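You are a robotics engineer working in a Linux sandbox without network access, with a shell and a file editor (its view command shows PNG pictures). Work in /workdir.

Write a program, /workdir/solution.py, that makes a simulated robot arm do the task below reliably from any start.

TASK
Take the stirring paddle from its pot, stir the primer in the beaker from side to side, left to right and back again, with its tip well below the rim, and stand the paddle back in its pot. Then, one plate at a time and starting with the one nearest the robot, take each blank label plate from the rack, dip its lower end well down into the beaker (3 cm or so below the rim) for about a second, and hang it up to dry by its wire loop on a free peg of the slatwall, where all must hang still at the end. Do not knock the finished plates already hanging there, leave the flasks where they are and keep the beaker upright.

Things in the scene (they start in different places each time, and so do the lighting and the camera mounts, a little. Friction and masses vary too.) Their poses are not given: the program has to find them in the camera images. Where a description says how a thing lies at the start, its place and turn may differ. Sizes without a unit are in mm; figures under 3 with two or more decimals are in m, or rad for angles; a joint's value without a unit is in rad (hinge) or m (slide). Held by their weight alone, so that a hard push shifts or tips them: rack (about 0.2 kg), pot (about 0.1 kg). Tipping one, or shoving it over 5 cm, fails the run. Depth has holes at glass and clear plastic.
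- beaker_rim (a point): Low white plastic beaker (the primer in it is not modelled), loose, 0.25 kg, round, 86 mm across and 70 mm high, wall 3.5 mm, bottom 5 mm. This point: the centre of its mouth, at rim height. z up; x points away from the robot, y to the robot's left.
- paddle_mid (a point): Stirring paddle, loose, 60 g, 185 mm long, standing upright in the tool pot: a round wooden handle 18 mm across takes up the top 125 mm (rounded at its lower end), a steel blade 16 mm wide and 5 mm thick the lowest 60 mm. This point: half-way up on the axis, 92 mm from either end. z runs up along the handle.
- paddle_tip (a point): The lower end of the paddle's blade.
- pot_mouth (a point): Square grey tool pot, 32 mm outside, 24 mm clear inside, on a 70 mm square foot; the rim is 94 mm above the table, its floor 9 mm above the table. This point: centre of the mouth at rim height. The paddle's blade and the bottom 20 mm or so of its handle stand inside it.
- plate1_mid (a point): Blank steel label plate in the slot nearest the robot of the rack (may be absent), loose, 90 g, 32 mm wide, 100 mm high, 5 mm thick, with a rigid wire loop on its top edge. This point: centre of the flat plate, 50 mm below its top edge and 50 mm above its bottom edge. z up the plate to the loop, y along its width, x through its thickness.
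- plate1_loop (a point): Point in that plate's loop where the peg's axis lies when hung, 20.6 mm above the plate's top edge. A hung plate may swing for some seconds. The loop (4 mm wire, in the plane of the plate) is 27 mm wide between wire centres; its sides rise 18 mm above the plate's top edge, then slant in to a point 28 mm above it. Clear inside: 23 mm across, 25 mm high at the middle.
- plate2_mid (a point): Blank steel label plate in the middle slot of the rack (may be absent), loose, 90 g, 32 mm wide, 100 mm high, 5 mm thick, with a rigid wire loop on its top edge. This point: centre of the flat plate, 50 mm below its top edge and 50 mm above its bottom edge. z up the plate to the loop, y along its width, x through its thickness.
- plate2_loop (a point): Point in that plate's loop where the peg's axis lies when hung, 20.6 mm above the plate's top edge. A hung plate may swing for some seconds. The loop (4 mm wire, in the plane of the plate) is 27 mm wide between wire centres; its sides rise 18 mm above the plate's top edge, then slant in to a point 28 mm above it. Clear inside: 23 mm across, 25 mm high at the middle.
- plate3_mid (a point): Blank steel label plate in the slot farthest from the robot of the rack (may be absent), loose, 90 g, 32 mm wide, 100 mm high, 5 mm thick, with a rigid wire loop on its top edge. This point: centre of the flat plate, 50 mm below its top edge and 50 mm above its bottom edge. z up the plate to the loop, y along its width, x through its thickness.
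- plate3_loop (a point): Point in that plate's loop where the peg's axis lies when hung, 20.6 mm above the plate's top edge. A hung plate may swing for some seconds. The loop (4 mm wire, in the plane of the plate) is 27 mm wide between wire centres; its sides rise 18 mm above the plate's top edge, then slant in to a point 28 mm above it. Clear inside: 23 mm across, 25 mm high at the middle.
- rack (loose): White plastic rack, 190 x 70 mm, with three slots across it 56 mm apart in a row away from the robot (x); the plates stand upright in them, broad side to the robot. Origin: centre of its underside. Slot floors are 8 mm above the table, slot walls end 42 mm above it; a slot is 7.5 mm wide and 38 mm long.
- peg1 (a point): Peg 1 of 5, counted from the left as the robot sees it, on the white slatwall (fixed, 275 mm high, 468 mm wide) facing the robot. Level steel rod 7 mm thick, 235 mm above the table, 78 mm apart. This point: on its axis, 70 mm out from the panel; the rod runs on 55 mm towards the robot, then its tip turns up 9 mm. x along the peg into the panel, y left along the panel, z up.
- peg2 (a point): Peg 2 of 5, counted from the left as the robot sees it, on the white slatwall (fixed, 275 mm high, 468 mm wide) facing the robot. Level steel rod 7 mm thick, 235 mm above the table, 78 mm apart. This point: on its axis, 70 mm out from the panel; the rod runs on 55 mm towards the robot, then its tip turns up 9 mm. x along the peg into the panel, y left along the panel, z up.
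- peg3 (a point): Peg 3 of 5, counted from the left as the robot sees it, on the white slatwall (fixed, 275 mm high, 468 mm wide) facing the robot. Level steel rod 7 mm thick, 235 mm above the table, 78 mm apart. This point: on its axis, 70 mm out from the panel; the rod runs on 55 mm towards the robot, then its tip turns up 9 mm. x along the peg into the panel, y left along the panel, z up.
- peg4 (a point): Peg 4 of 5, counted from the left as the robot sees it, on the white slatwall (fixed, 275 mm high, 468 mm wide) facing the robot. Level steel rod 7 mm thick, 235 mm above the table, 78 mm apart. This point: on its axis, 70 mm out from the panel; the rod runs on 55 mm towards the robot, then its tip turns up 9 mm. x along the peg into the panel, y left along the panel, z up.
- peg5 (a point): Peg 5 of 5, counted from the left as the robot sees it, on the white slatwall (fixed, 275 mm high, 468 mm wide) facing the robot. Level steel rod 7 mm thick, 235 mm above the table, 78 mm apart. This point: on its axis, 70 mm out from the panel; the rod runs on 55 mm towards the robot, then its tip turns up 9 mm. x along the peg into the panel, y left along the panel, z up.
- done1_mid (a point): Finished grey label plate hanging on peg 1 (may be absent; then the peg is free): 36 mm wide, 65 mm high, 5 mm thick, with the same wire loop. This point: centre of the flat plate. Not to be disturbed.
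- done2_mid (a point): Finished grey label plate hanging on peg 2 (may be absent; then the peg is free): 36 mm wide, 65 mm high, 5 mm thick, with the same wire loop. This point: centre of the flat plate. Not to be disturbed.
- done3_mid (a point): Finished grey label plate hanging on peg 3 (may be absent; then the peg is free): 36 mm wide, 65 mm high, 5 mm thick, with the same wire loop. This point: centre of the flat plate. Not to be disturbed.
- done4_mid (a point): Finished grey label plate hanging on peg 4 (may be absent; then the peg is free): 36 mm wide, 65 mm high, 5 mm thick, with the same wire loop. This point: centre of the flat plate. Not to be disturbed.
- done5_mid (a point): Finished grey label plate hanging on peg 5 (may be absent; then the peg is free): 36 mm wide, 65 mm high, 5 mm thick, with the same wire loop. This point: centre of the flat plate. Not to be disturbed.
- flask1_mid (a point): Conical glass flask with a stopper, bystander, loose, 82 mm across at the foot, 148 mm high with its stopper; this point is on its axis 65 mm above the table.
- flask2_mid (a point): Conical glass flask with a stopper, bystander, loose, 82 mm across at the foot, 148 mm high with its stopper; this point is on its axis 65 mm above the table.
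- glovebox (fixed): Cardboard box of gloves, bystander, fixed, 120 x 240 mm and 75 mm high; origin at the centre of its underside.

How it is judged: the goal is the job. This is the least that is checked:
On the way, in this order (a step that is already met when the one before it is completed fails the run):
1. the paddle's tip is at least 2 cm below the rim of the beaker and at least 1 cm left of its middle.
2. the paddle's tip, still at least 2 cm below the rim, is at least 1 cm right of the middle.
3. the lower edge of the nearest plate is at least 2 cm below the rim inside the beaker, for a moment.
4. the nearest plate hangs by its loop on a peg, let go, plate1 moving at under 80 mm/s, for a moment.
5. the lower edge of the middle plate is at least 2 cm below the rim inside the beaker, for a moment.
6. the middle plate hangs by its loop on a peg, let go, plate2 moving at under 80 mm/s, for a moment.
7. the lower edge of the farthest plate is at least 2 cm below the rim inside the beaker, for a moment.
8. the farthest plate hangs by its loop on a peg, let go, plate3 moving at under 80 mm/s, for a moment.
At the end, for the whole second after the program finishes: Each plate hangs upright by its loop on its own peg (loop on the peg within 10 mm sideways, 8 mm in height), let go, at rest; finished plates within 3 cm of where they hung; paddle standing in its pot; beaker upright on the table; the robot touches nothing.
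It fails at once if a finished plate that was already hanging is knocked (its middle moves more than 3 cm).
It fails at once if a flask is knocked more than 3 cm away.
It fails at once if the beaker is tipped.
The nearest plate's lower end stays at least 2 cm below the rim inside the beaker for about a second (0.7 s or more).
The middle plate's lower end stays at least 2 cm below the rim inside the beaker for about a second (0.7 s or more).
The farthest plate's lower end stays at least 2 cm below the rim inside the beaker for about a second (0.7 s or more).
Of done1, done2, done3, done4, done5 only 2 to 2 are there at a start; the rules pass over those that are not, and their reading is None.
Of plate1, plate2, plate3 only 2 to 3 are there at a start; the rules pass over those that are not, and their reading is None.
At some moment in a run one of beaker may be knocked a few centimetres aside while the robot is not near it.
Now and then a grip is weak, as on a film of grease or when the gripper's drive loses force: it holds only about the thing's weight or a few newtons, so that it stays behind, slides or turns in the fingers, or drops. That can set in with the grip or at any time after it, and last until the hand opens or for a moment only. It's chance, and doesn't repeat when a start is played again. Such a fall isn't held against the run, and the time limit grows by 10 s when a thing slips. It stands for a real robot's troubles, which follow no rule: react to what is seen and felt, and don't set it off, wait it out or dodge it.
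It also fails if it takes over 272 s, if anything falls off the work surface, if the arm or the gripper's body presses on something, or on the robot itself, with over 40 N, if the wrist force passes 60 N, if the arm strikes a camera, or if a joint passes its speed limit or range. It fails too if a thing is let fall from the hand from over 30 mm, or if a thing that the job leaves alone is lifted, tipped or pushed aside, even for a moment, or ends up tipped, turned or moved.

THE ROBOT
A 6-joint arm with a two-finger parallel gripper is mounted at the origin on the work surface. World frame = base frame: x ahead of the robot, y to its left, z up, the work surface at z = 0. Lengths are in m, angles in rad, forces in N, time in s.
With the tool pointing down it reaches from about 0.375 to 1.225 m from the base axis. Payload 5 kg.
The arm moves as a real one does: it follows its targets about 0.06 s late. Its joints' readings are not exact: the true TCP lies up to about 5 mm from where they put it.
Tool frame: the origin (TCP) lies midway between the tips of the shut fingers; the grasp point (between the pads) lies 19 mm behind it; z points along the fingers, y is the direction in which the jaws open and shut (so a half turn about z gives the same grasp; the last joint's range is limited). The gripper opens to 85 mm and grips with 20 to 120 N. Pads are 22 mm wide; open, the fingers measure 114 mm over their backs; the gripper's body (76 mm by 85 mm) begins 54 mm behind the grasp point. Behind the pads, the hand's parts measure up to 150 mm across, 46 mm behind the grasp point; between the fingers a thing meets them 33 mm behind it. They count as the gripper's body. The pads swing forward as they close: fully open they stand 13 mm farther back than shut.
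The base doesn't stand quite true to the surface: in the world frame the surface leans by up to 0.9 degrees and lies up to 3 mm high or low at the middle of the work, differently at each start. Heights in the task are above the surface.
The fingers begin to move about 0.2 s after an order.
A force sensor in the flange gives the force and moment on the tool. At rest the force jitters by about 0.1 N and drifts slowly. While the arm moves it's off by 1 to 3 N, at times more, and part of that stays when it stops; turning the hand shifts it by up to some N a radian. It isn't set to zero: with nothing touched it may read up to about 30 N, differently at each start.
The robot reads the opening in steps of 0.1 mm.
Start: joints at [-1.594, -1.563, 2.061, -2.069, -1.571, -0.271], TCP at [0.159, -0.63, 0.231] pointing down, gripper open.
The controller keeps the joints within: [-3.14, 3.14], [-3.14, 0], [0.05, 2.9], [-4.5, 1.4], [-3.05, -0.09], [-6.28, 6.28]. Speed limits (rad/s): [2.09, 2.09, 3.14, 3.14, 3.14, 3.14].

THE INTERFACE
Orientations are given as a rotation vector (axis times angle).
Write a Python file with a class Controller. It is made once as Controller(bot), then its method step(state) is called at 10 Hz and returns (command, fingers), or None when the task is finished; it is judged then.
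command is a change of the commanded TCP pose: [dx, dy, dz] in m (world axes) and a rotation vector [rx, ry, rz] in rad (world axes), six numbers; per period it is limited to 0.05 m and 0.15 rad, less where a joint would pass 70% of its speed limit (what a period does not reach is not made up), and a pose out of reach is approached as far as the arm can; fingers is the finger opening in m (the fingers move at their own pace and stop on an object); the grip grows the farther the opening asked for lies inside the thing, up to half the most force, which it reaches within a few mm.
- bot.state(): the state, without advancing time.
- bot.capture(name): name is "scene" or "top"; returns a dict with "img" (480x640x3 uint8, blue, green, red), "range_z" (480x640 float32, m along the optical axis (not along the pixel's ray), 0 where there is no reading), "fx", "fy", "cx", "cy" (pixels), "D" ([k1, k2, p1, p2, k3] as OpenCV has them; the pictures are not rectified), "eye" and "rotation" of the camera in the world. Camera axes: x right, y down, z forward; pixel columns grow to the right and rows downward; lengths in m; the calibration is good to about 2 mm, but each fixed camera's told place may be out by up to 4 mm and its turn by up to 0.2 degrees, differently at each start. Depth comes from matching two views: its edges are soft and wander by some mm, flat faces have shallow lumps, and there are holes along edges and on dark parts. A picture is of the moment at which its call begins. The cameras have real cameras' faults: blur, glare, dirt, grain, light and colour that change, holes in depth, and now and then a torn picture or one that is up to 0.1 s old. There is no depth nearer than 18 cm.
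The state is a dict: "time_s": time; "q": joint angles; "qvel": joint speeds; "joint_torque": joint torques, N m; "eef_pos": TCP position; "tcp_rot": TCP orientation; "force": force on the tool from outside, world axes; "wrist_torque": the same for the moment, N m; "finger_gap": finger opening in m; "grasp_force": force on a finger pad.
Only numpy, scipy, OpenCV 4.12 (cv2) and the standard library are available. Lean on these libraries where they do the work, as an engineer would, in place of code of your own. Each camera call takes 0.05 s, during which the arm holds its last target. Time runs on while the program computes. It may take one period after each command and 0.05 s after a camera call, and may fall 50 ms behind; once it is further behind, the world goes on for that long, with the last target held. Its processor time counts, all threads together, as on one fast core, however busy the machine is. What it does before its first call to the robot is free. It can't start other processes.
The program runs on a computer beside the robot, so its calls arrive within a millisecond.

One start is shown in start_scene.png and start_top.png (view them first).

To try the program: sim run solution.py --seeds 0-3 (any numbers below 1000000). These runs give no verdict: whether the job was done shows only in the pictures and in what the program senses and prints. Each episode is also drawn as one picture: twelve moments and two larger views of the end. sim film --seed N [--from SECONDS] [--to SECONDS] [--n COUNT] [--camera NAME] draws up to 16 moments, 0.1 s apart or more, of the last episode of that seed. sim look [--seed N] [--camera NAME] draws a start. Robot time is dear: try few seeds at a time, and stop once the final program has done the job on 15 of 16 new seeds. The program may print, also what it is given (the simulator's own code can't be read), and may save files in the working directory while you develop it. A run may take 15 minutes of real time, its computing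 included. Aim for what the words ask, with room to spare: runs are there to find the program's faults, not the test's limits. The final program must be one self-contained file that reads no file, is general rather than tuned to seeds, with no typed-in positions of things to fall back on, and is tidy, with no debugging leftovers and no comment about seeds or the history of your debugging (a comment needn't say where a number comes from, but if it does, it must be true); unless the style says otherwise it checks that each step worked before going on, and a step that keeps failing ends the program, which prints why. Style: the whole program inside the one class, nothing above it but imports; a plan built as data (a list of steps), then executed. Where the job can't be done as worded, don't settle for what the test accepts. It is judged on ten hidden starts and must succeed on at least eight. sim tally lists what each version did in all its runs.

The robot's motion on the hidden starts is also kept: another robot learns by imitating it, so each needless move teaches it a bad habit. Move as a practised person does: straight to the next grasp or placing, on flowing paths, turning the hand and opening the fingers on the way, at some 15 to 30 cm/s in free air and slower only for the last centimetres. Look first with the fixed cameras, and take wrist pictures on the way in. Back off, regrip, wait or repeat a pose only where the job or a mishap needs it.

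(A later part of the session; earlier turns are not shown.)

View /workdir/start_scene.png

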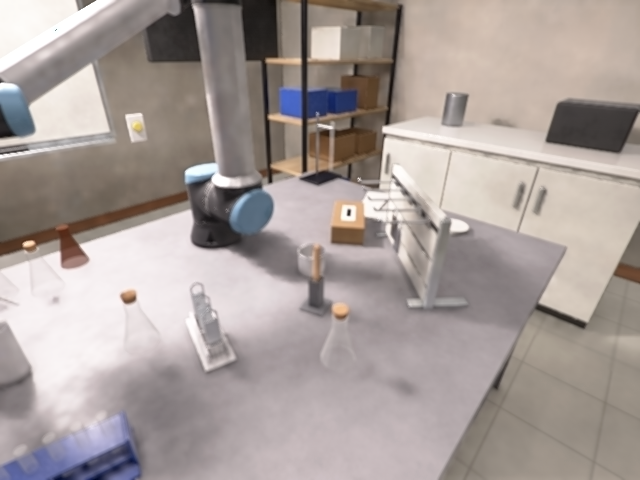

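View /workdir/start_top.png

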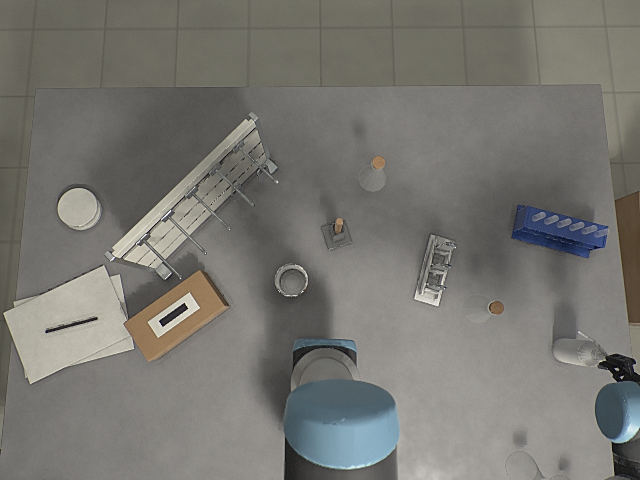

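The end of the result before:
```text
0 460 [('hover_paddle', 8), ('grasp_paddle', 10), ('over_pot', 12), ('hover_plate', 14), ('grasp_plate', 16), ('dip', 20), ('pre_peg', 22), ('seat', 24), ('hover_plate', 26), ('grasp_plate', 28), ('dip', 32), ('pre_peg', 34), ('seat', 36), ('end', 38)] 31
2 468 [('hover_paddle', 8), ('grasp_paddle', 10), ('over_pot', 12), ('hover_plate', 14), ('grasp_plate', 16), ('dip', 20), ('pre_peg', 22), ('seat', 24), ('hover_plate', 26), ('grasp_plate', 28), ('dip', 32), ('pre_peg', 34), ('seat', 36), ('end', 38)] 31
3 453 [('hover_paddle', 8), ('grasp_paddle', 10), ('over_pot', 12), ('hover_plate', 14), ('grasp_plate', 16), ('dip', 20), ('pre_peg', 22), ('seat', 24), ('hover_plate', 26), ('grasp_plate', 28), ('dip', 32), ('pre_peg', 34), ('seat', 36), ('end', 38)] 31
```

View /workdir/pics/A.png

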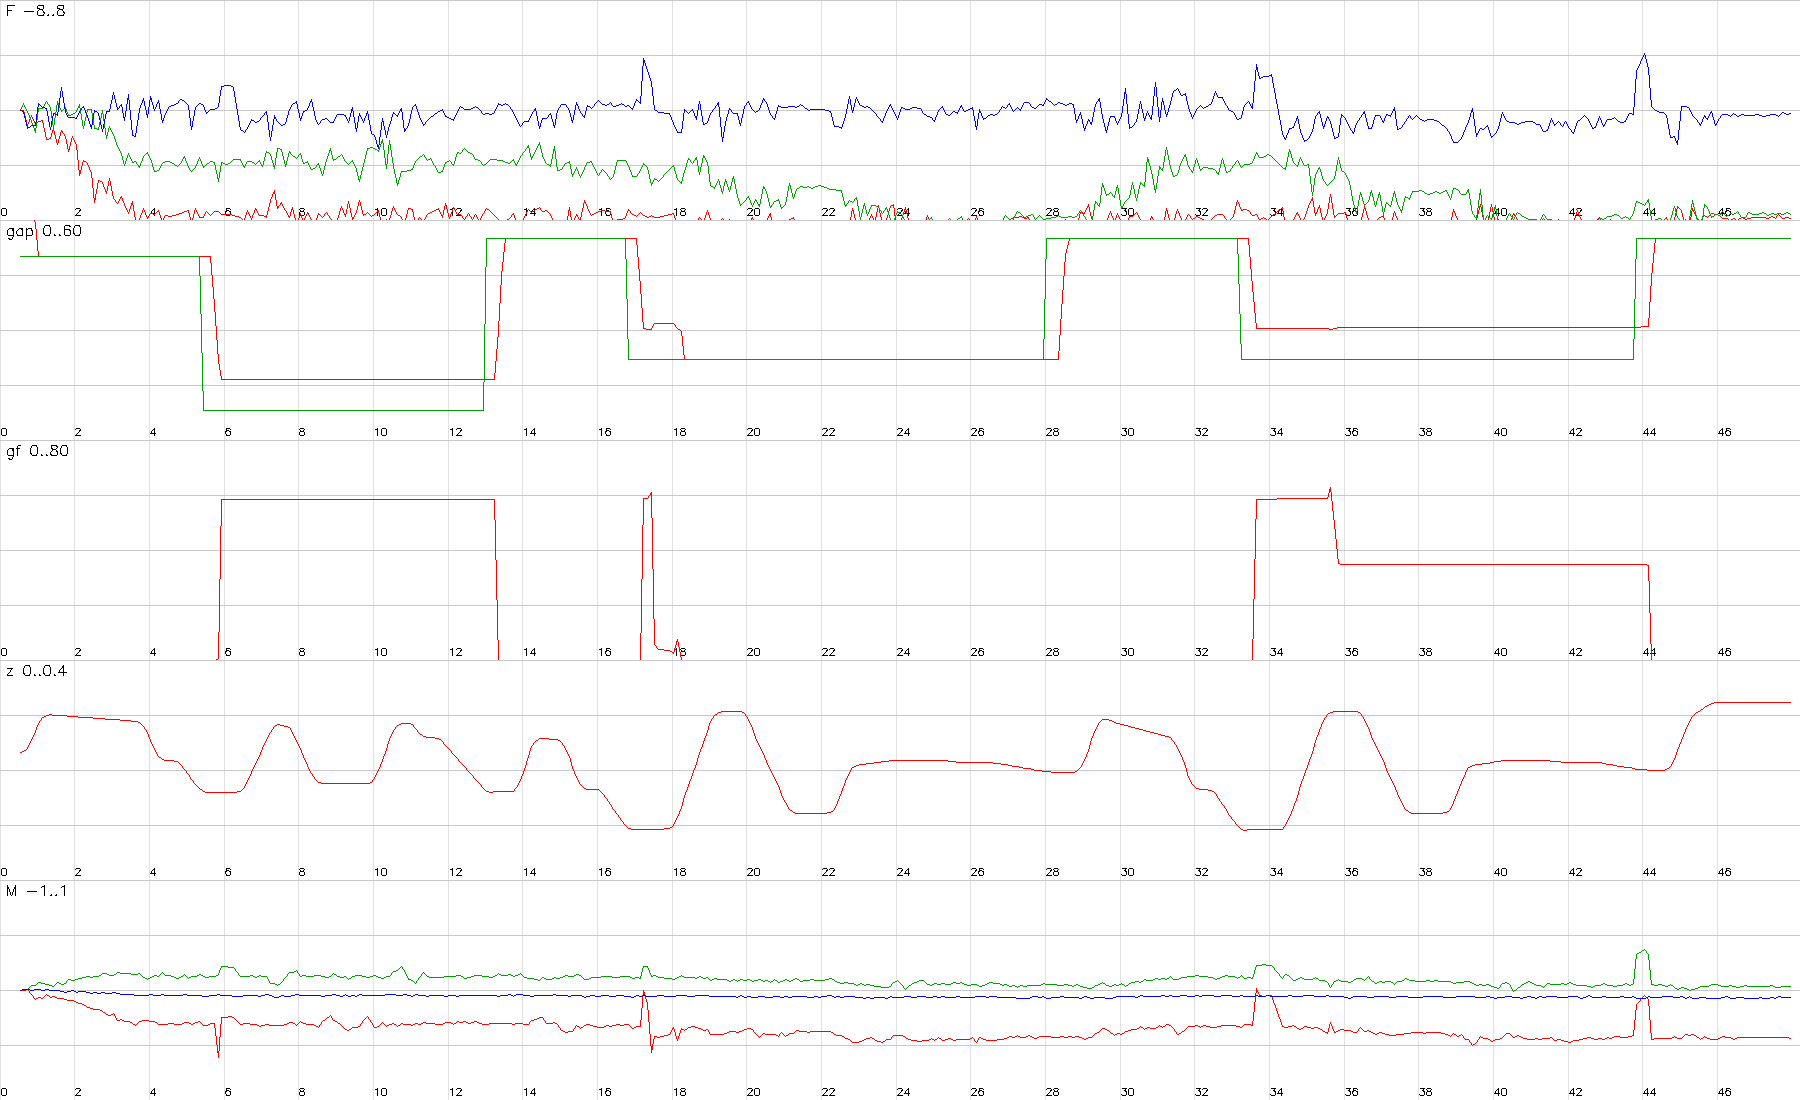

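```bash
cd /workdir; python3 dev/plot.py data/q2.pkl; cp pics/A.png pics/C.png;  python3 dev/plot.py data/q3.pkl; python3 - <<'E'
import pickle,cv2,numpy as np
cv2.imwrite('pics/C.png',np.vstack([cv2.imread('pics/C.png')[:660],cv2.imread('pics/A.png')[:660]]))
d=pickle.load(open('data/q3.pkl','rb'))
T=[];S=[]
for tag,i in d['snaps'][:9]:
    for L,k,(x0,y0) in((T,0,(100,60)),(S,1,(150,40))):
        im=d['caps'][i+k][2]['img'][y0:y0+320,x0:x0+400].copy(); im=cv2.resize(im,None,fx=1.6,fy=1.6,interpolation=cv2.INTER_CUBIC); cv2.putText(im,tag,(5,20),0,.7,(0,255,255),2); L.append(im)
for n,L in(('A',T),('B',S)): cv2.imwrite(f'pics/{n}.png',np.vstack([np.hstack(L[i:i+3]) for i in(0,3,6)]))
E
```

View /workdir/pics/C.png

View /workdir/pics/A.png

View /workdir/pics/B.png

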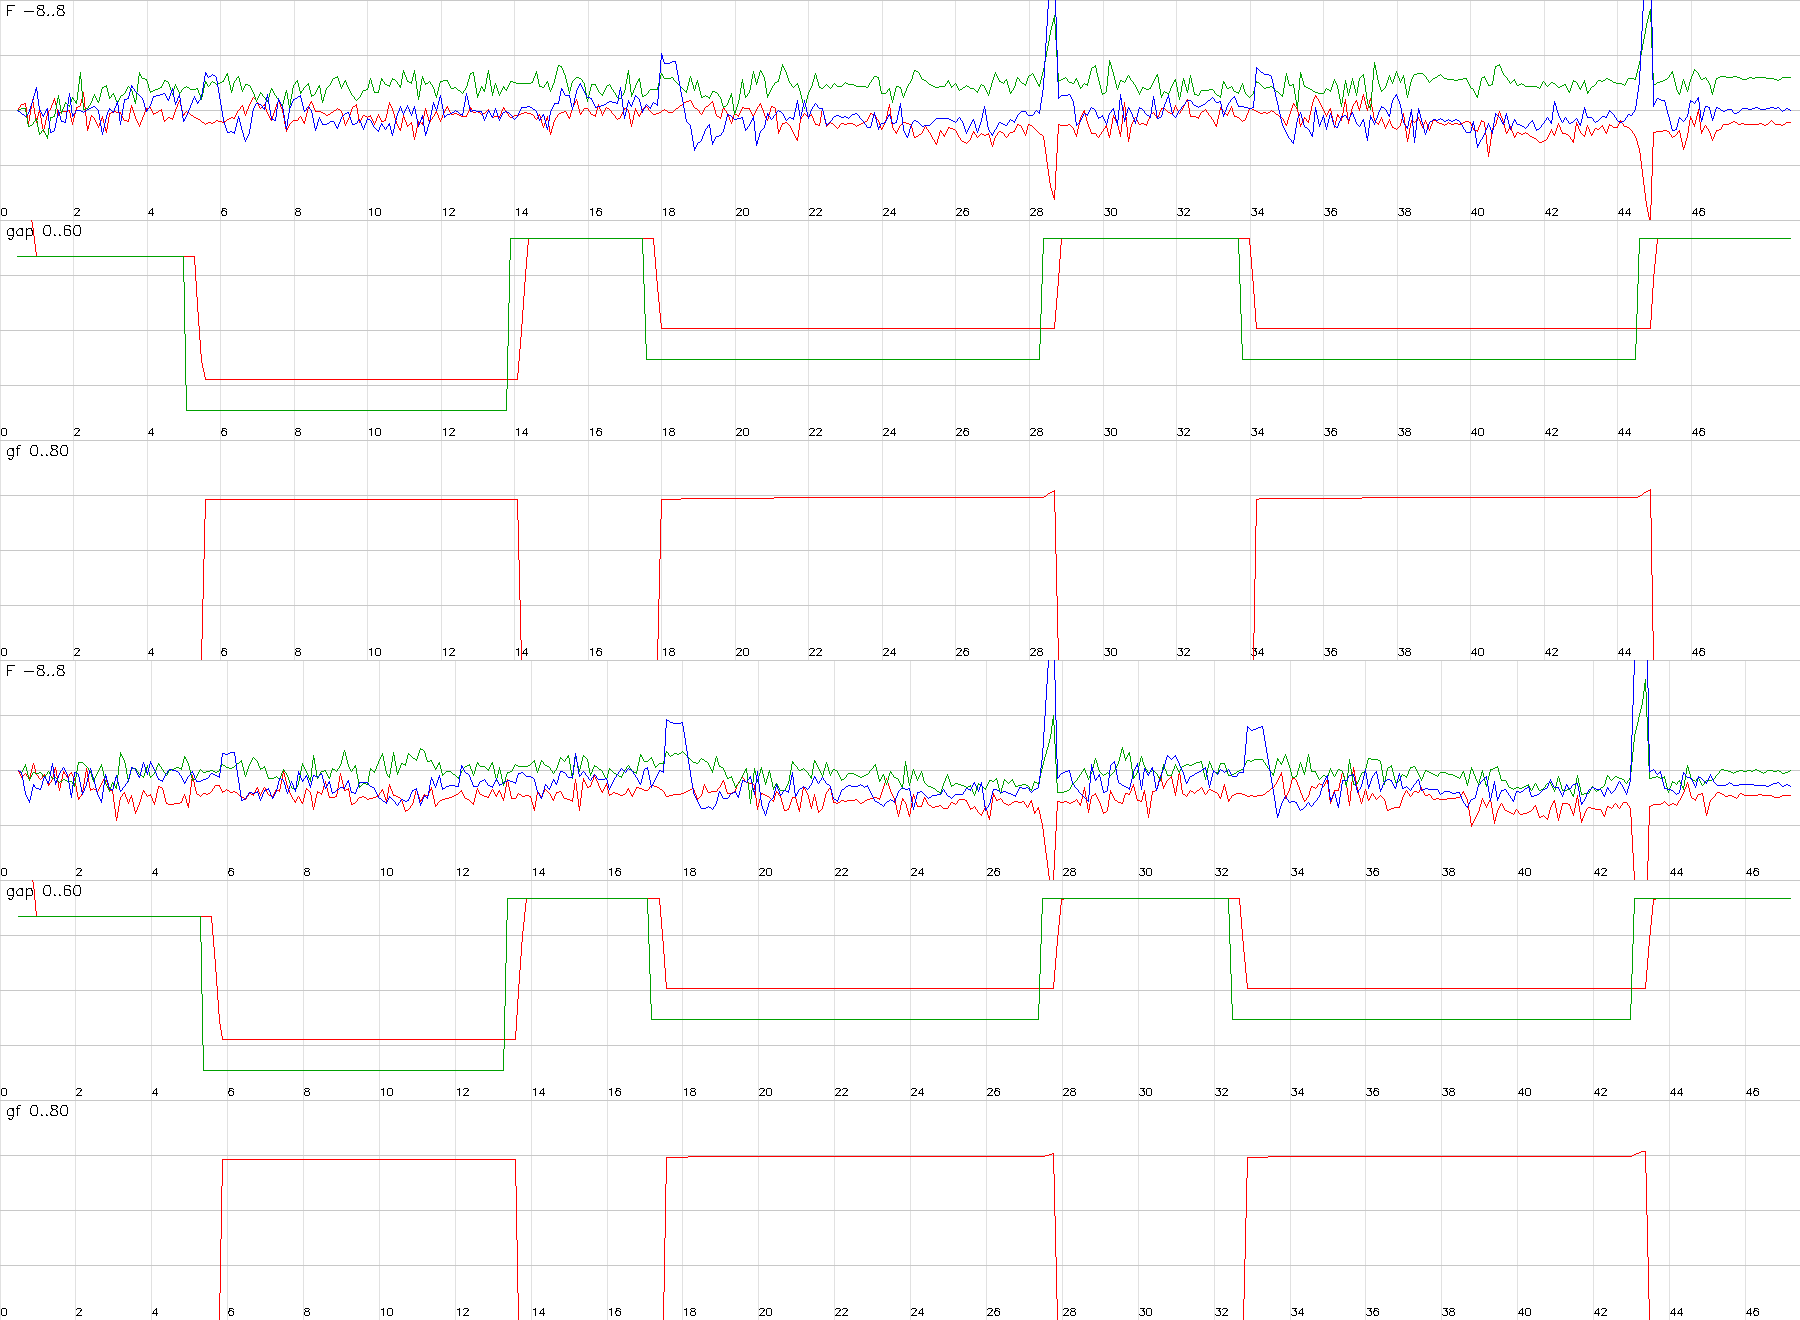

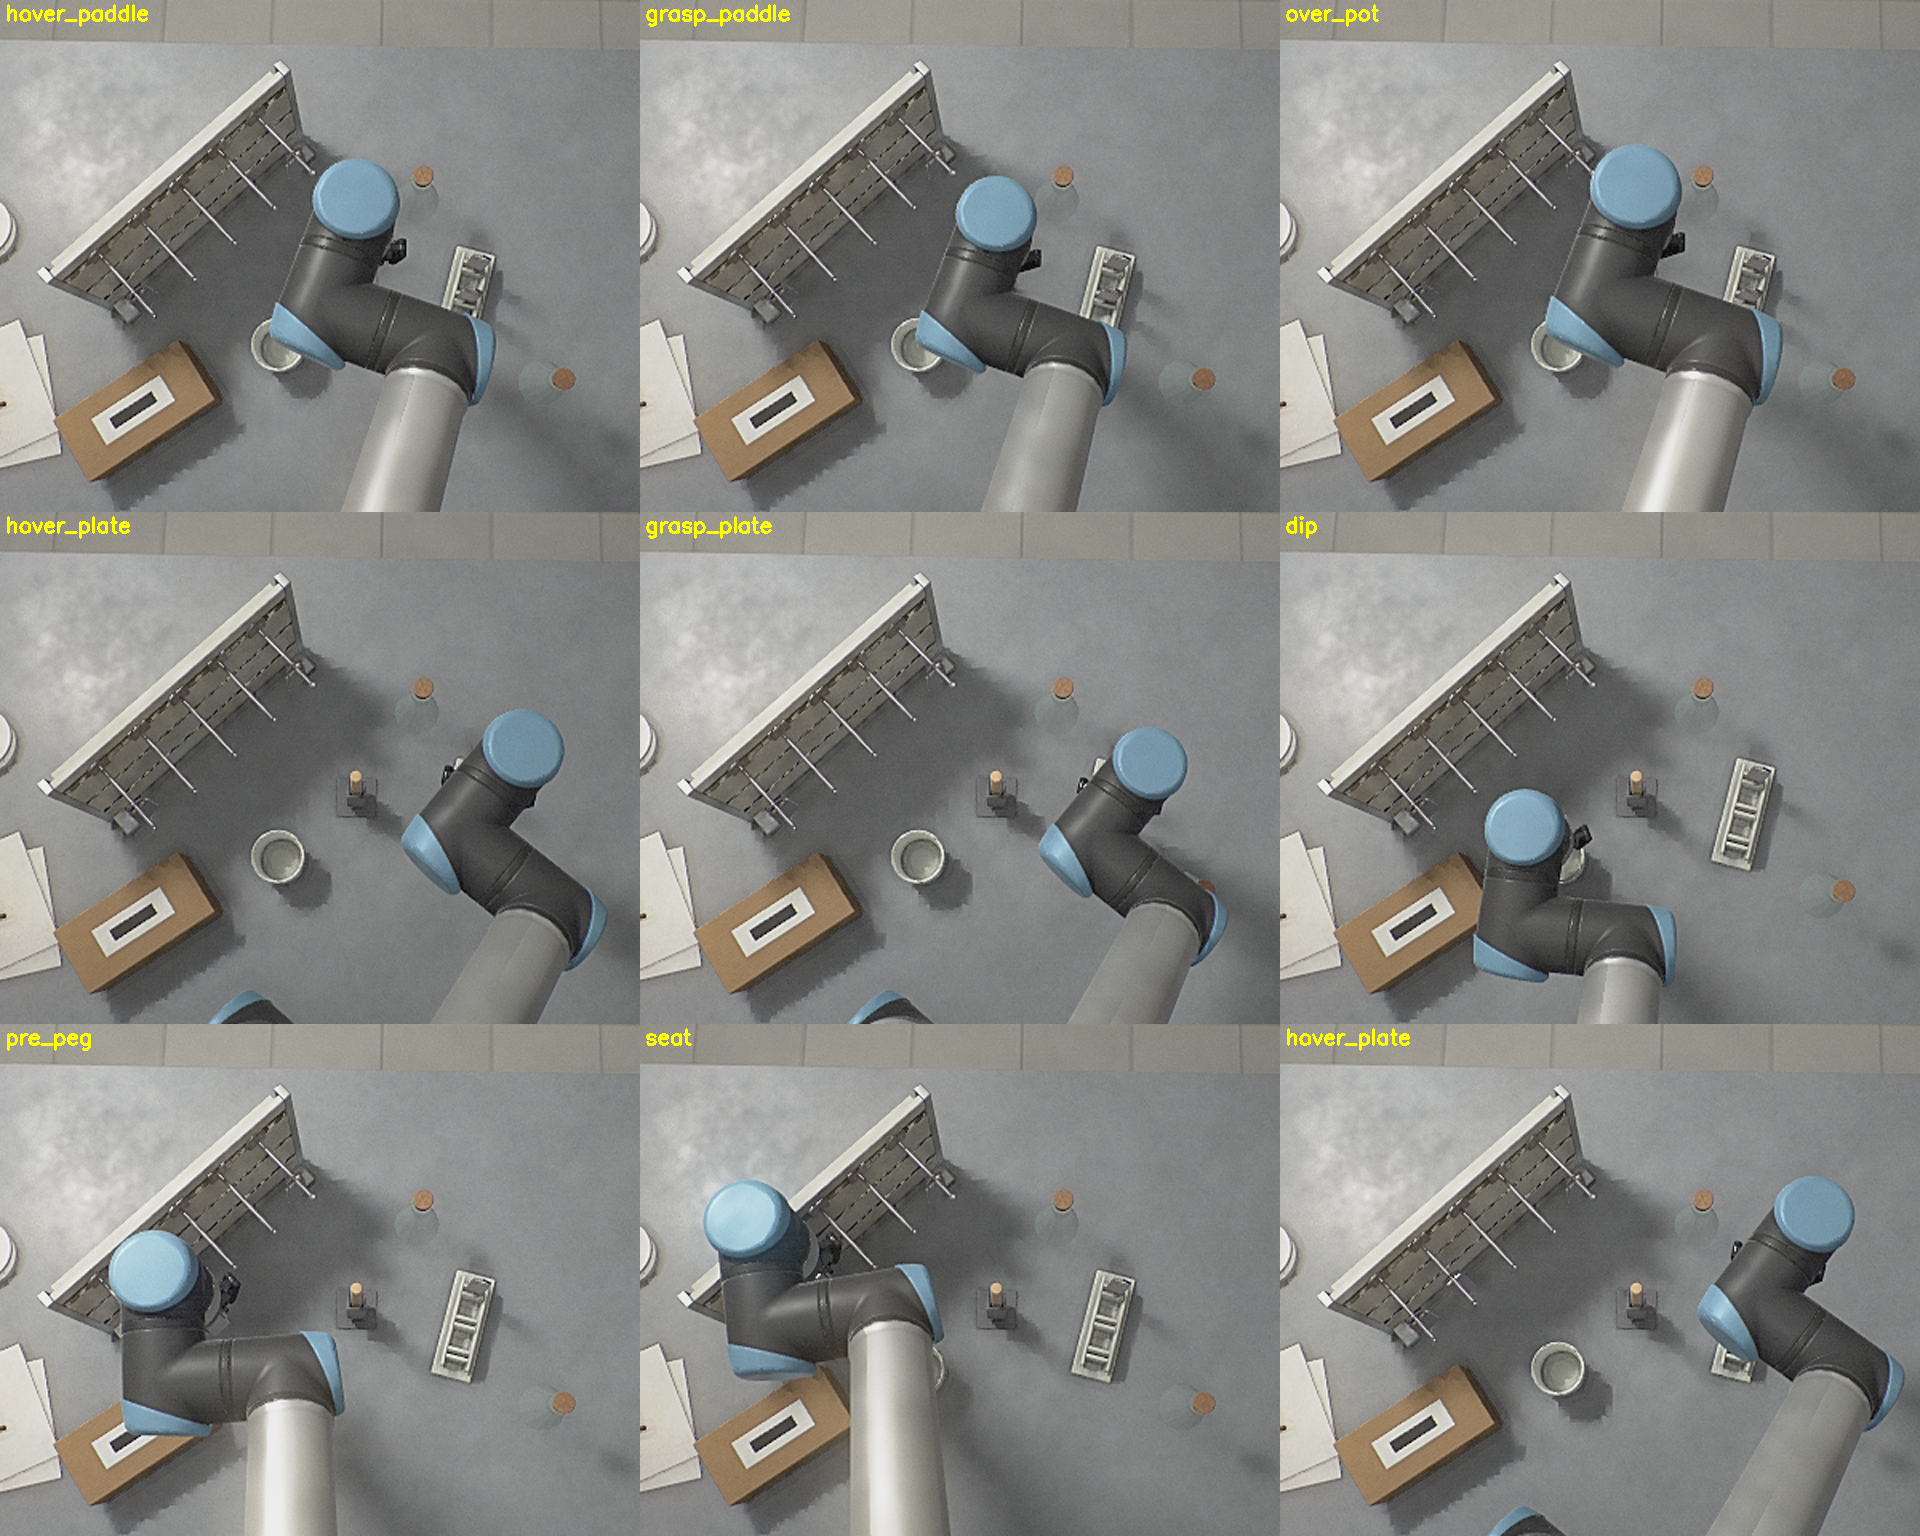

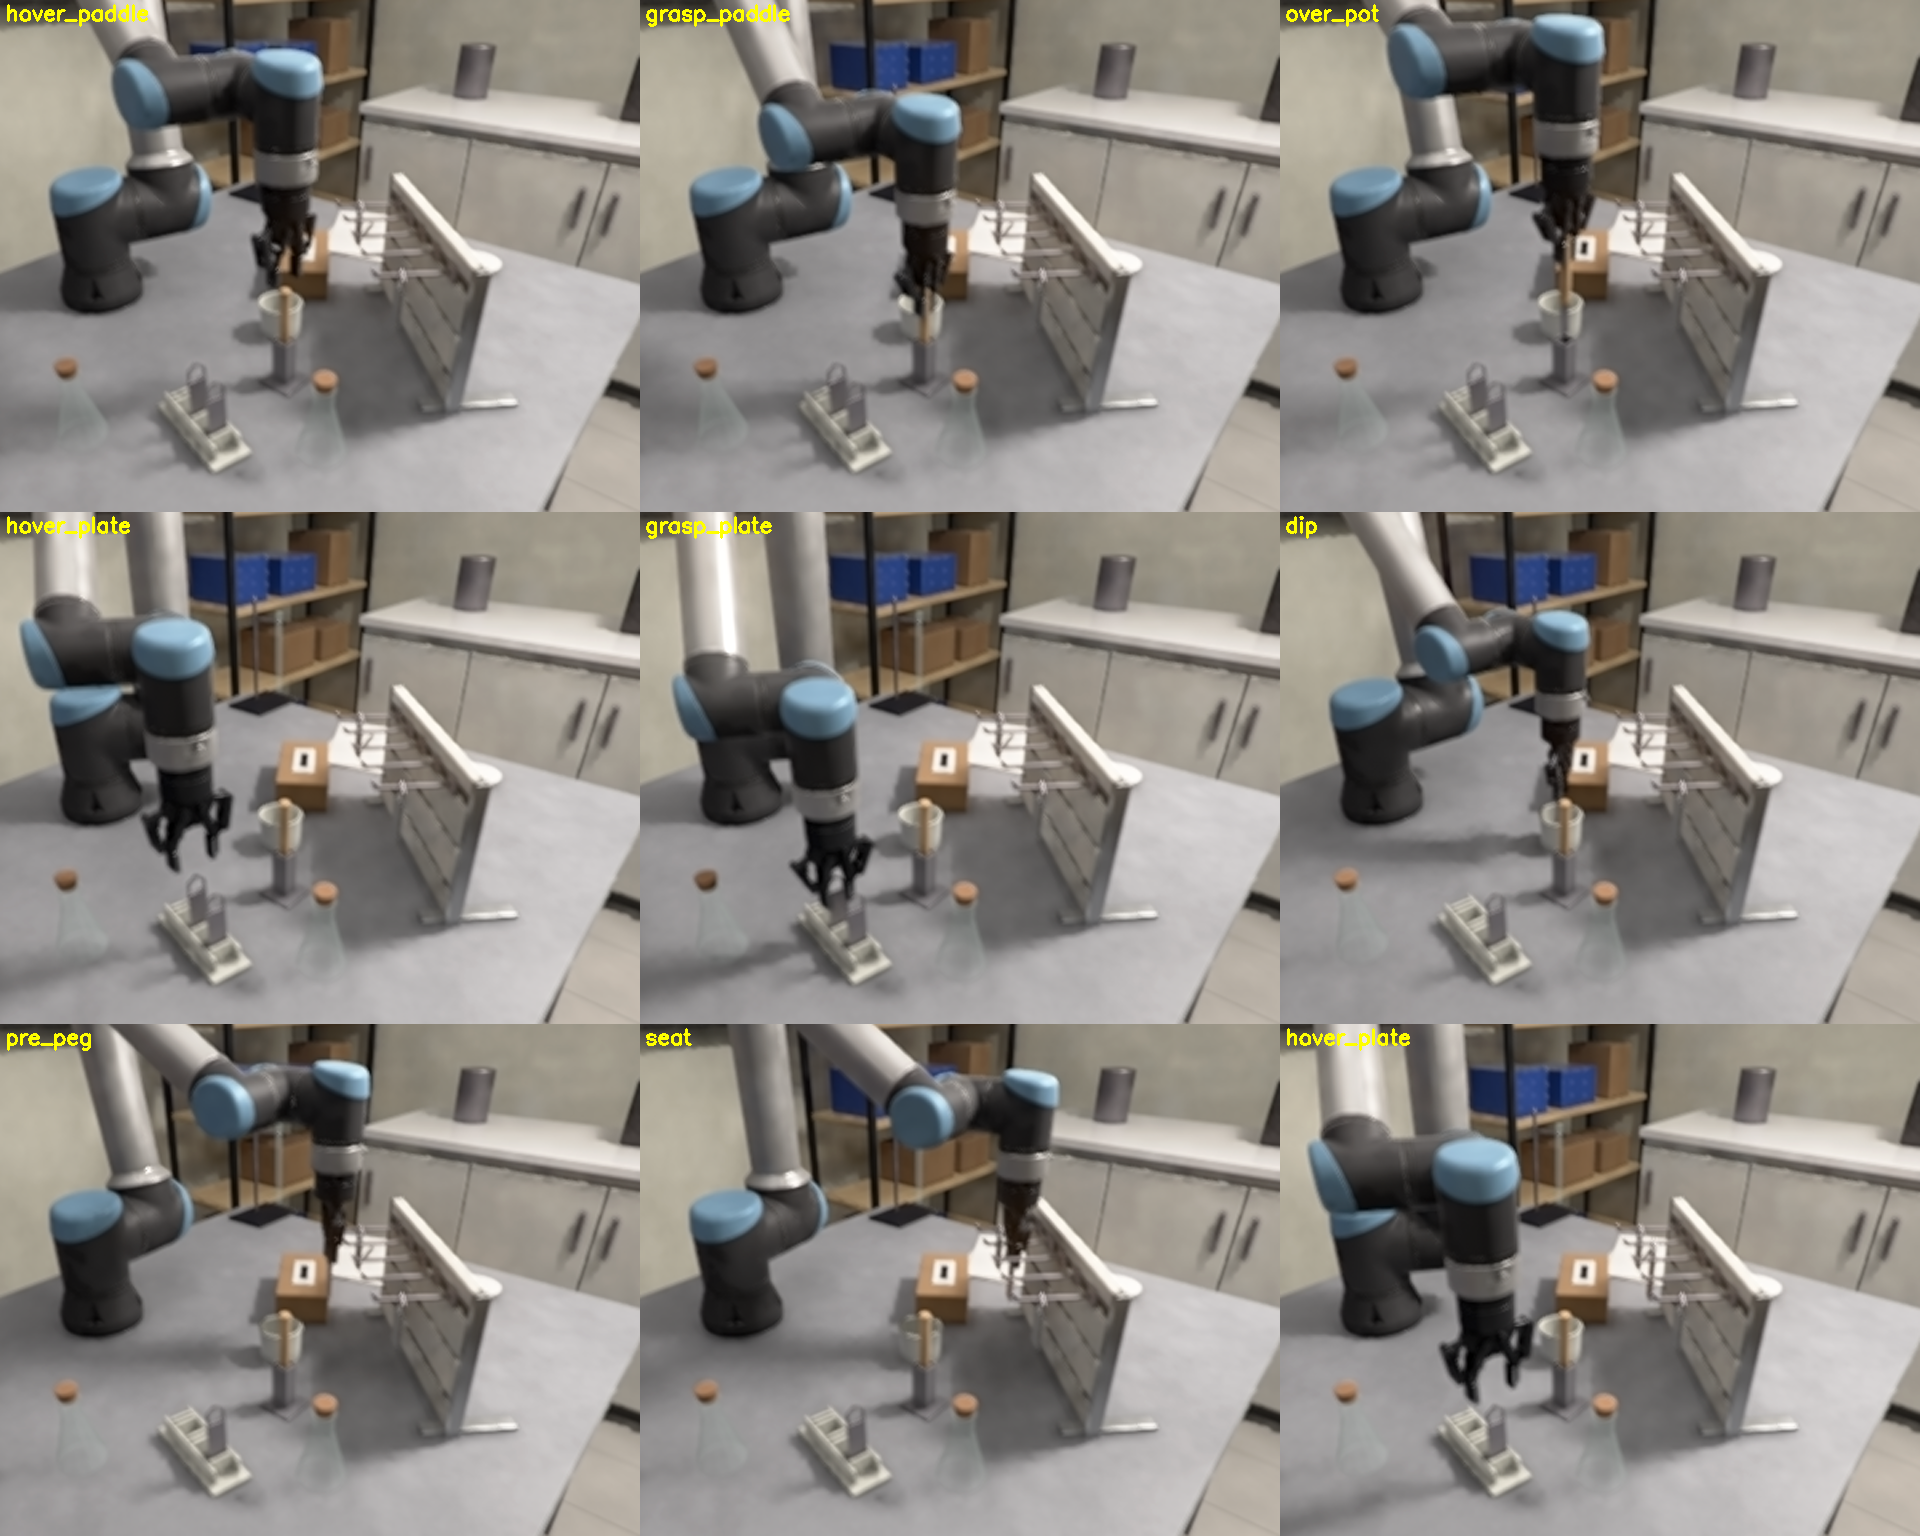

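```bash
cd /workdir; cat > dev/t4.py <<'E'
import sys,pickle,time; sys.path.insert(0,'dev')
from p2 import *
np.set_printoptions(precision=1,suppress=True,linewidth=200)
class Bot:
    def __init__(s,d): s.d=d; s.i=0
    def capture(s,n): s.i+=1; assert s.d['caps'][s.i-1][0]==n; return s.d['caps'][s.i-1][2]
    def state(s): return s.d['caps'][s.i][1]
ims=[]
for seed in (0,2,3):
    d=pickle.load(open(f'data/q{seed}.pkl','rb')); b=Bot(d); c=Controller(b)
    b.i=0; ref=[c.look('top',4),c.look('scene',4)]
    print('beaker',c.beaker[:2,3]*1000,[c.find_beaker([v])[0][:2,3]*1000 for v in ref])
    for tag,i in d['snaps']:
        if i+1>=len(d['caps']): break
        b.i=i; c.state=b.state(); v=c.look('top'); sc=c.look('scene'); T=c.tcp()
        P=c.cloud(v); L=c.apply(np.linalg.inv(T),P)
        m=(np.hypot(L[...,0],L[...,1])<.028)&(abs(L[...,2]+.35)<.05)
        h=np.median(L[m][:,2]); pl=np.linalg.lstsq(np.c_[P[m][:,:2]-T[:2,3],np.ones(m.sum())],P[m][:,2],rcond=None)[0]
        B,G,R=cv2.split(v['img']); bl=(B-R)/(B+R+20)
        F=c.frame(T[0,3],T[1,3],T[2,3]-h)
        out=[]
        for r,dz in((.045,-.008),(.047,-.012)):
            E=c.fit_edges(v,bl,c.circle(r,dz,16),F,(.008,.008,0)); out.append((E[:2,3]-F[:2,3])*1000)
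        bs=c.find_beaker([sc])
        print(seed,tag,round(h*1000,1),pl[:2]*100,out,'wall-lat',out[0]@c.wall[:2,1], bs[0][:2,3]*1000,round(bs[1],2))
        if seed==3 or seed==0:
            X,Y=np.meshgrid(np.arange(.06,-.06,-.0005),np.arange(.06,-.06,-.0005),indexing='ij')
            u,vv,_=c.project(v,c.apply(E,np.dstack([X,Y,X*0-.012]))); a=cv2.remap(v['img'],u.astype('f4'),vv.astype('f4'),cv2.INTER_CUBIC); cv2.circle(a,(120,120),94,(0,0,255),1); ims.append(a)
        if seed==3 and tag=='hover_plate':
            D=[cv2.GaussianBlur(np.nan_to_num(c.cloud(a)[...,2]-c.cloud(r)[...,2]),(0,0),1.5) for a,r in zip((v,sc),ref)]
            cv2.imwrite('pics/B.png',cv2.applyColorMap(np.clip(np.hstack(D)/.02*255+128,0,255).astype('u1'),cv2.COLORMAP_TURBO))
cv2.imwrite('pics/A.png',np.clip(np.vstack([np.hstack(ims[i:i+7]) for i in (0,10)]),0,255).astype('u1'))
E
python3 dev/t4.py
```

View /workdir/pics/A.png

View /workdir/pics/B.png

```text
[-0.056, 0.056] {np.float64(0.0): np.float64(-0.04499999999999994), np.float64(-0.078): np.float64(-0.05499999999999995)} [array([ 0.7, -0.1], dtype=float32), array([ 0.4, -0.3], dtype=float32)]
beaker [477. -31.] [array([479., -31.]), array([473., -33.])]
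0 hover_paddle -344.8 [-11.2   7.1] [array([0.2, 1.3]), array([1.8, 0.8])] wall-lat 0.8548168689012701 [473. -33.] 0.3
0 grasp_paddle -344.3 [-4.   5.7] [array([0. , 1.5]), array([1.5, 1.3])] wall-lat 1.2045582532882702 [473. -33.] 0.33
0 over_pot -344.2 [-10.2   5.6] [array([0.8, 1. ]), array([2.2, 1. ])] wall-lat 0.35609380900858206 [473. -33.] 0.32
0 hover_plate -343.8 [-6.5  6. ] [array([1.2, 3.8]), array([2.5, 2.8])] wall-lat 2.2664872556925006 [473. -33.] 0.34
0 grasp_plate -343.2 [-7.5  1.9] [array([1. , 3.8]), array([2.2, 3. ])] wall-lat 2.4154689311981223 [473. -33.] 0.32
0 dip -345.3 [-13.    4.6] [array([0.7, 1.7]), array([0.7, 2. ])] wall-lat 0.9583729356527475 [475. -35.] 0.33
0 pre_peg -345.5 [-8.2 -2.7] [array([ 2., -2.]), array([ 4., -2.])] wall-lat -2.797931075096133 [475. -33.] 0.34
0 seat -344.7 [-11.7  -5.3] [array([ 2.2, -2.7]), array([ 3.2, -2.5])] wall-lat -3.5491918772458675 [473. -33.] 0.34
0 hover_plate -344.0 [-11.   10.6] [array([0. , 3.3]), array([1.8, 2.3])] wall-lat 2.6098762154579185 [ 583. -527.] 0.21
0 grasp_plate -345.0 [-8.1  4.8] [array([-0.8,  4. ]), array([0.8, 3. ])] wall-lat 3.6591003686189847 [ 583. -527.] 0.2
[-0.056, 0.056] {np.float64(0.078): np.float64(-0.07499999999999997), np.float64(0.0): np.float64(-0.06499999999999996)} [array([ 0.8, -0.3], dtype=float32), array([ 0.4, -0.4], dtype=float32)]
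beaker [453.  49.] [array([455.,  47.]), array([447.,  45.])]
2 hover_paddle -340.8 [-4.8  5.6] [array([1.8, 1.8]), array([2.2, 1.3])] wall-lat 0.2803644984960385 [ 587. -527.] 0.19
2 grasp_paddle -340.5 [-9.8  4.9] [array([1.8, 2. ]), array([3.2, 1.8])] wall-lat 0.4760292470455001 [ 589. -527.] 0.18
2 over_pot -341.1 [-9.   3.3] [array([1.8, 1.5]), array([2. , 2.3])] wall-lat 0.08469974994657714 [ 589. -527.] 0.17
2 hover_plate -341.3 [-3.7  5. ] [array([2.7, 3.2]), array([3.8, 2.2])] wall-lat 0.8319022804498635 [449.  47.] 0.25
2 grasp_plate -340.9 [-7.   3.8] [array([2.8, 3.5]), array([4. , 2.3])] wall-lat 1.027567028999312 [447.  47.] 0.3
2 dip -341.3 [-11.2  -0.7] [array([2.3, 0.5]), array([2.8, 0.5])] wall-lat -1.0091845989227477 [ 583. -525.] 0.2
2 pre_peg -342.2 [-7.3  1.2] [array([ 2.2, -2.5]), array([ 3.7, -1.8])] wall-lat -3.3571615815162517 [445.  47.] 0.27
2 seat -341.8 [-6.5 -0.3] [array([ 2. , -2.3]), array([ 1.8, -2.3])] wall-lat -3.00588415563109 [445.  47.] 0.28
2 hover_plate -341.2 [-13.2   7. ] [array([2. , 3.3]), array([2.5, 2.8])] wall-lat 1.2987403124571075 [447.  49.] 0.29
2 grasp_plate -340.9 [-5.1  7.4] [array([2. , 3.5]), array([3.8, 2.3])] wall-lat 1.4944050610065471 [447.  47.] 0.25
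[0, 0.056] {np.float64(0.156): np.float64(-0.08499999999999998), np.float64(-0.156): np.float64(-0.07999999999999997)} [array([ 0.4, -0.3], dtype=float32), array([ 0.7, -0.1], dtype=float32)]
beaker [427. 141.] [array([427., 139.]), array([ 589., -527.])]
3 hover_paddle -339.9 [-9.5 -0.7] [array([-2.5, -1.2]), array([-1.5, -0.7])] wall-lat 0.8585342019796003 [ 589. -527.] 0.19
3 grasp_paddle -339.7 [-11.4  -0.6] [array([-2.5, -1. ]), array([-1.2, -0.7])] wall-lat 1.0369901061057678 [ 587. -527.] 0.2
3 over_pot -340.5 [-9.1  0.9] [array([-2.5, -1.2]), array([-1.2, -0.5])] wall-lat 0.8585342019796003 [ 589. -527.] 0.19
3 hover_plate -340.1 [-7.4  4.6] [array([-1.8,  0.8]), array([-0.8,  0. ])] wall-lat 1.7609373182058543 [ 589. -527.] 0.2
3 grasp_plate -340.2 [-9.4  7.7] [array([-2.2,  0.8]), array([-1. ,  0.5])] wall-lat 2.1111000627279104 [ 587. -527.] 0.19
3 dip -339.7 [-10.8   4.5] [array([-1.8, -2.8]), array([-1.2, -2.3])] wall-lat -0.7374453395604903 [ 591. -527.] 0.18
3 pre_peg -340.0 [-7.5  1. ] [array([-1.7, -2.8]), array([-1. , -2.5])] wall-lat -0.7374453395605292 [ 589. -527.] 0.19
3 seat -338.8 [-6.4 -0.3] [array([-2.5, -2.7]), array([-2. , -2.5])] wall-lat -0.21220122277730824 [ 589. -527.] 0.19
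3 hover_plate -339.8 [-4.7  0.9] [array([-2.2,  0.5]), array([-1.5,  0.8])] wall-lat 1.932644158601743 [ 587. -527.] 0.2
3 grasp_plate -339.0 [-9.7  4.1] [array([-2.2,  0.3]), array([-1.,  0.])] wall-lat 1.7541882544755758 [ 589. -527.] 0.19
```

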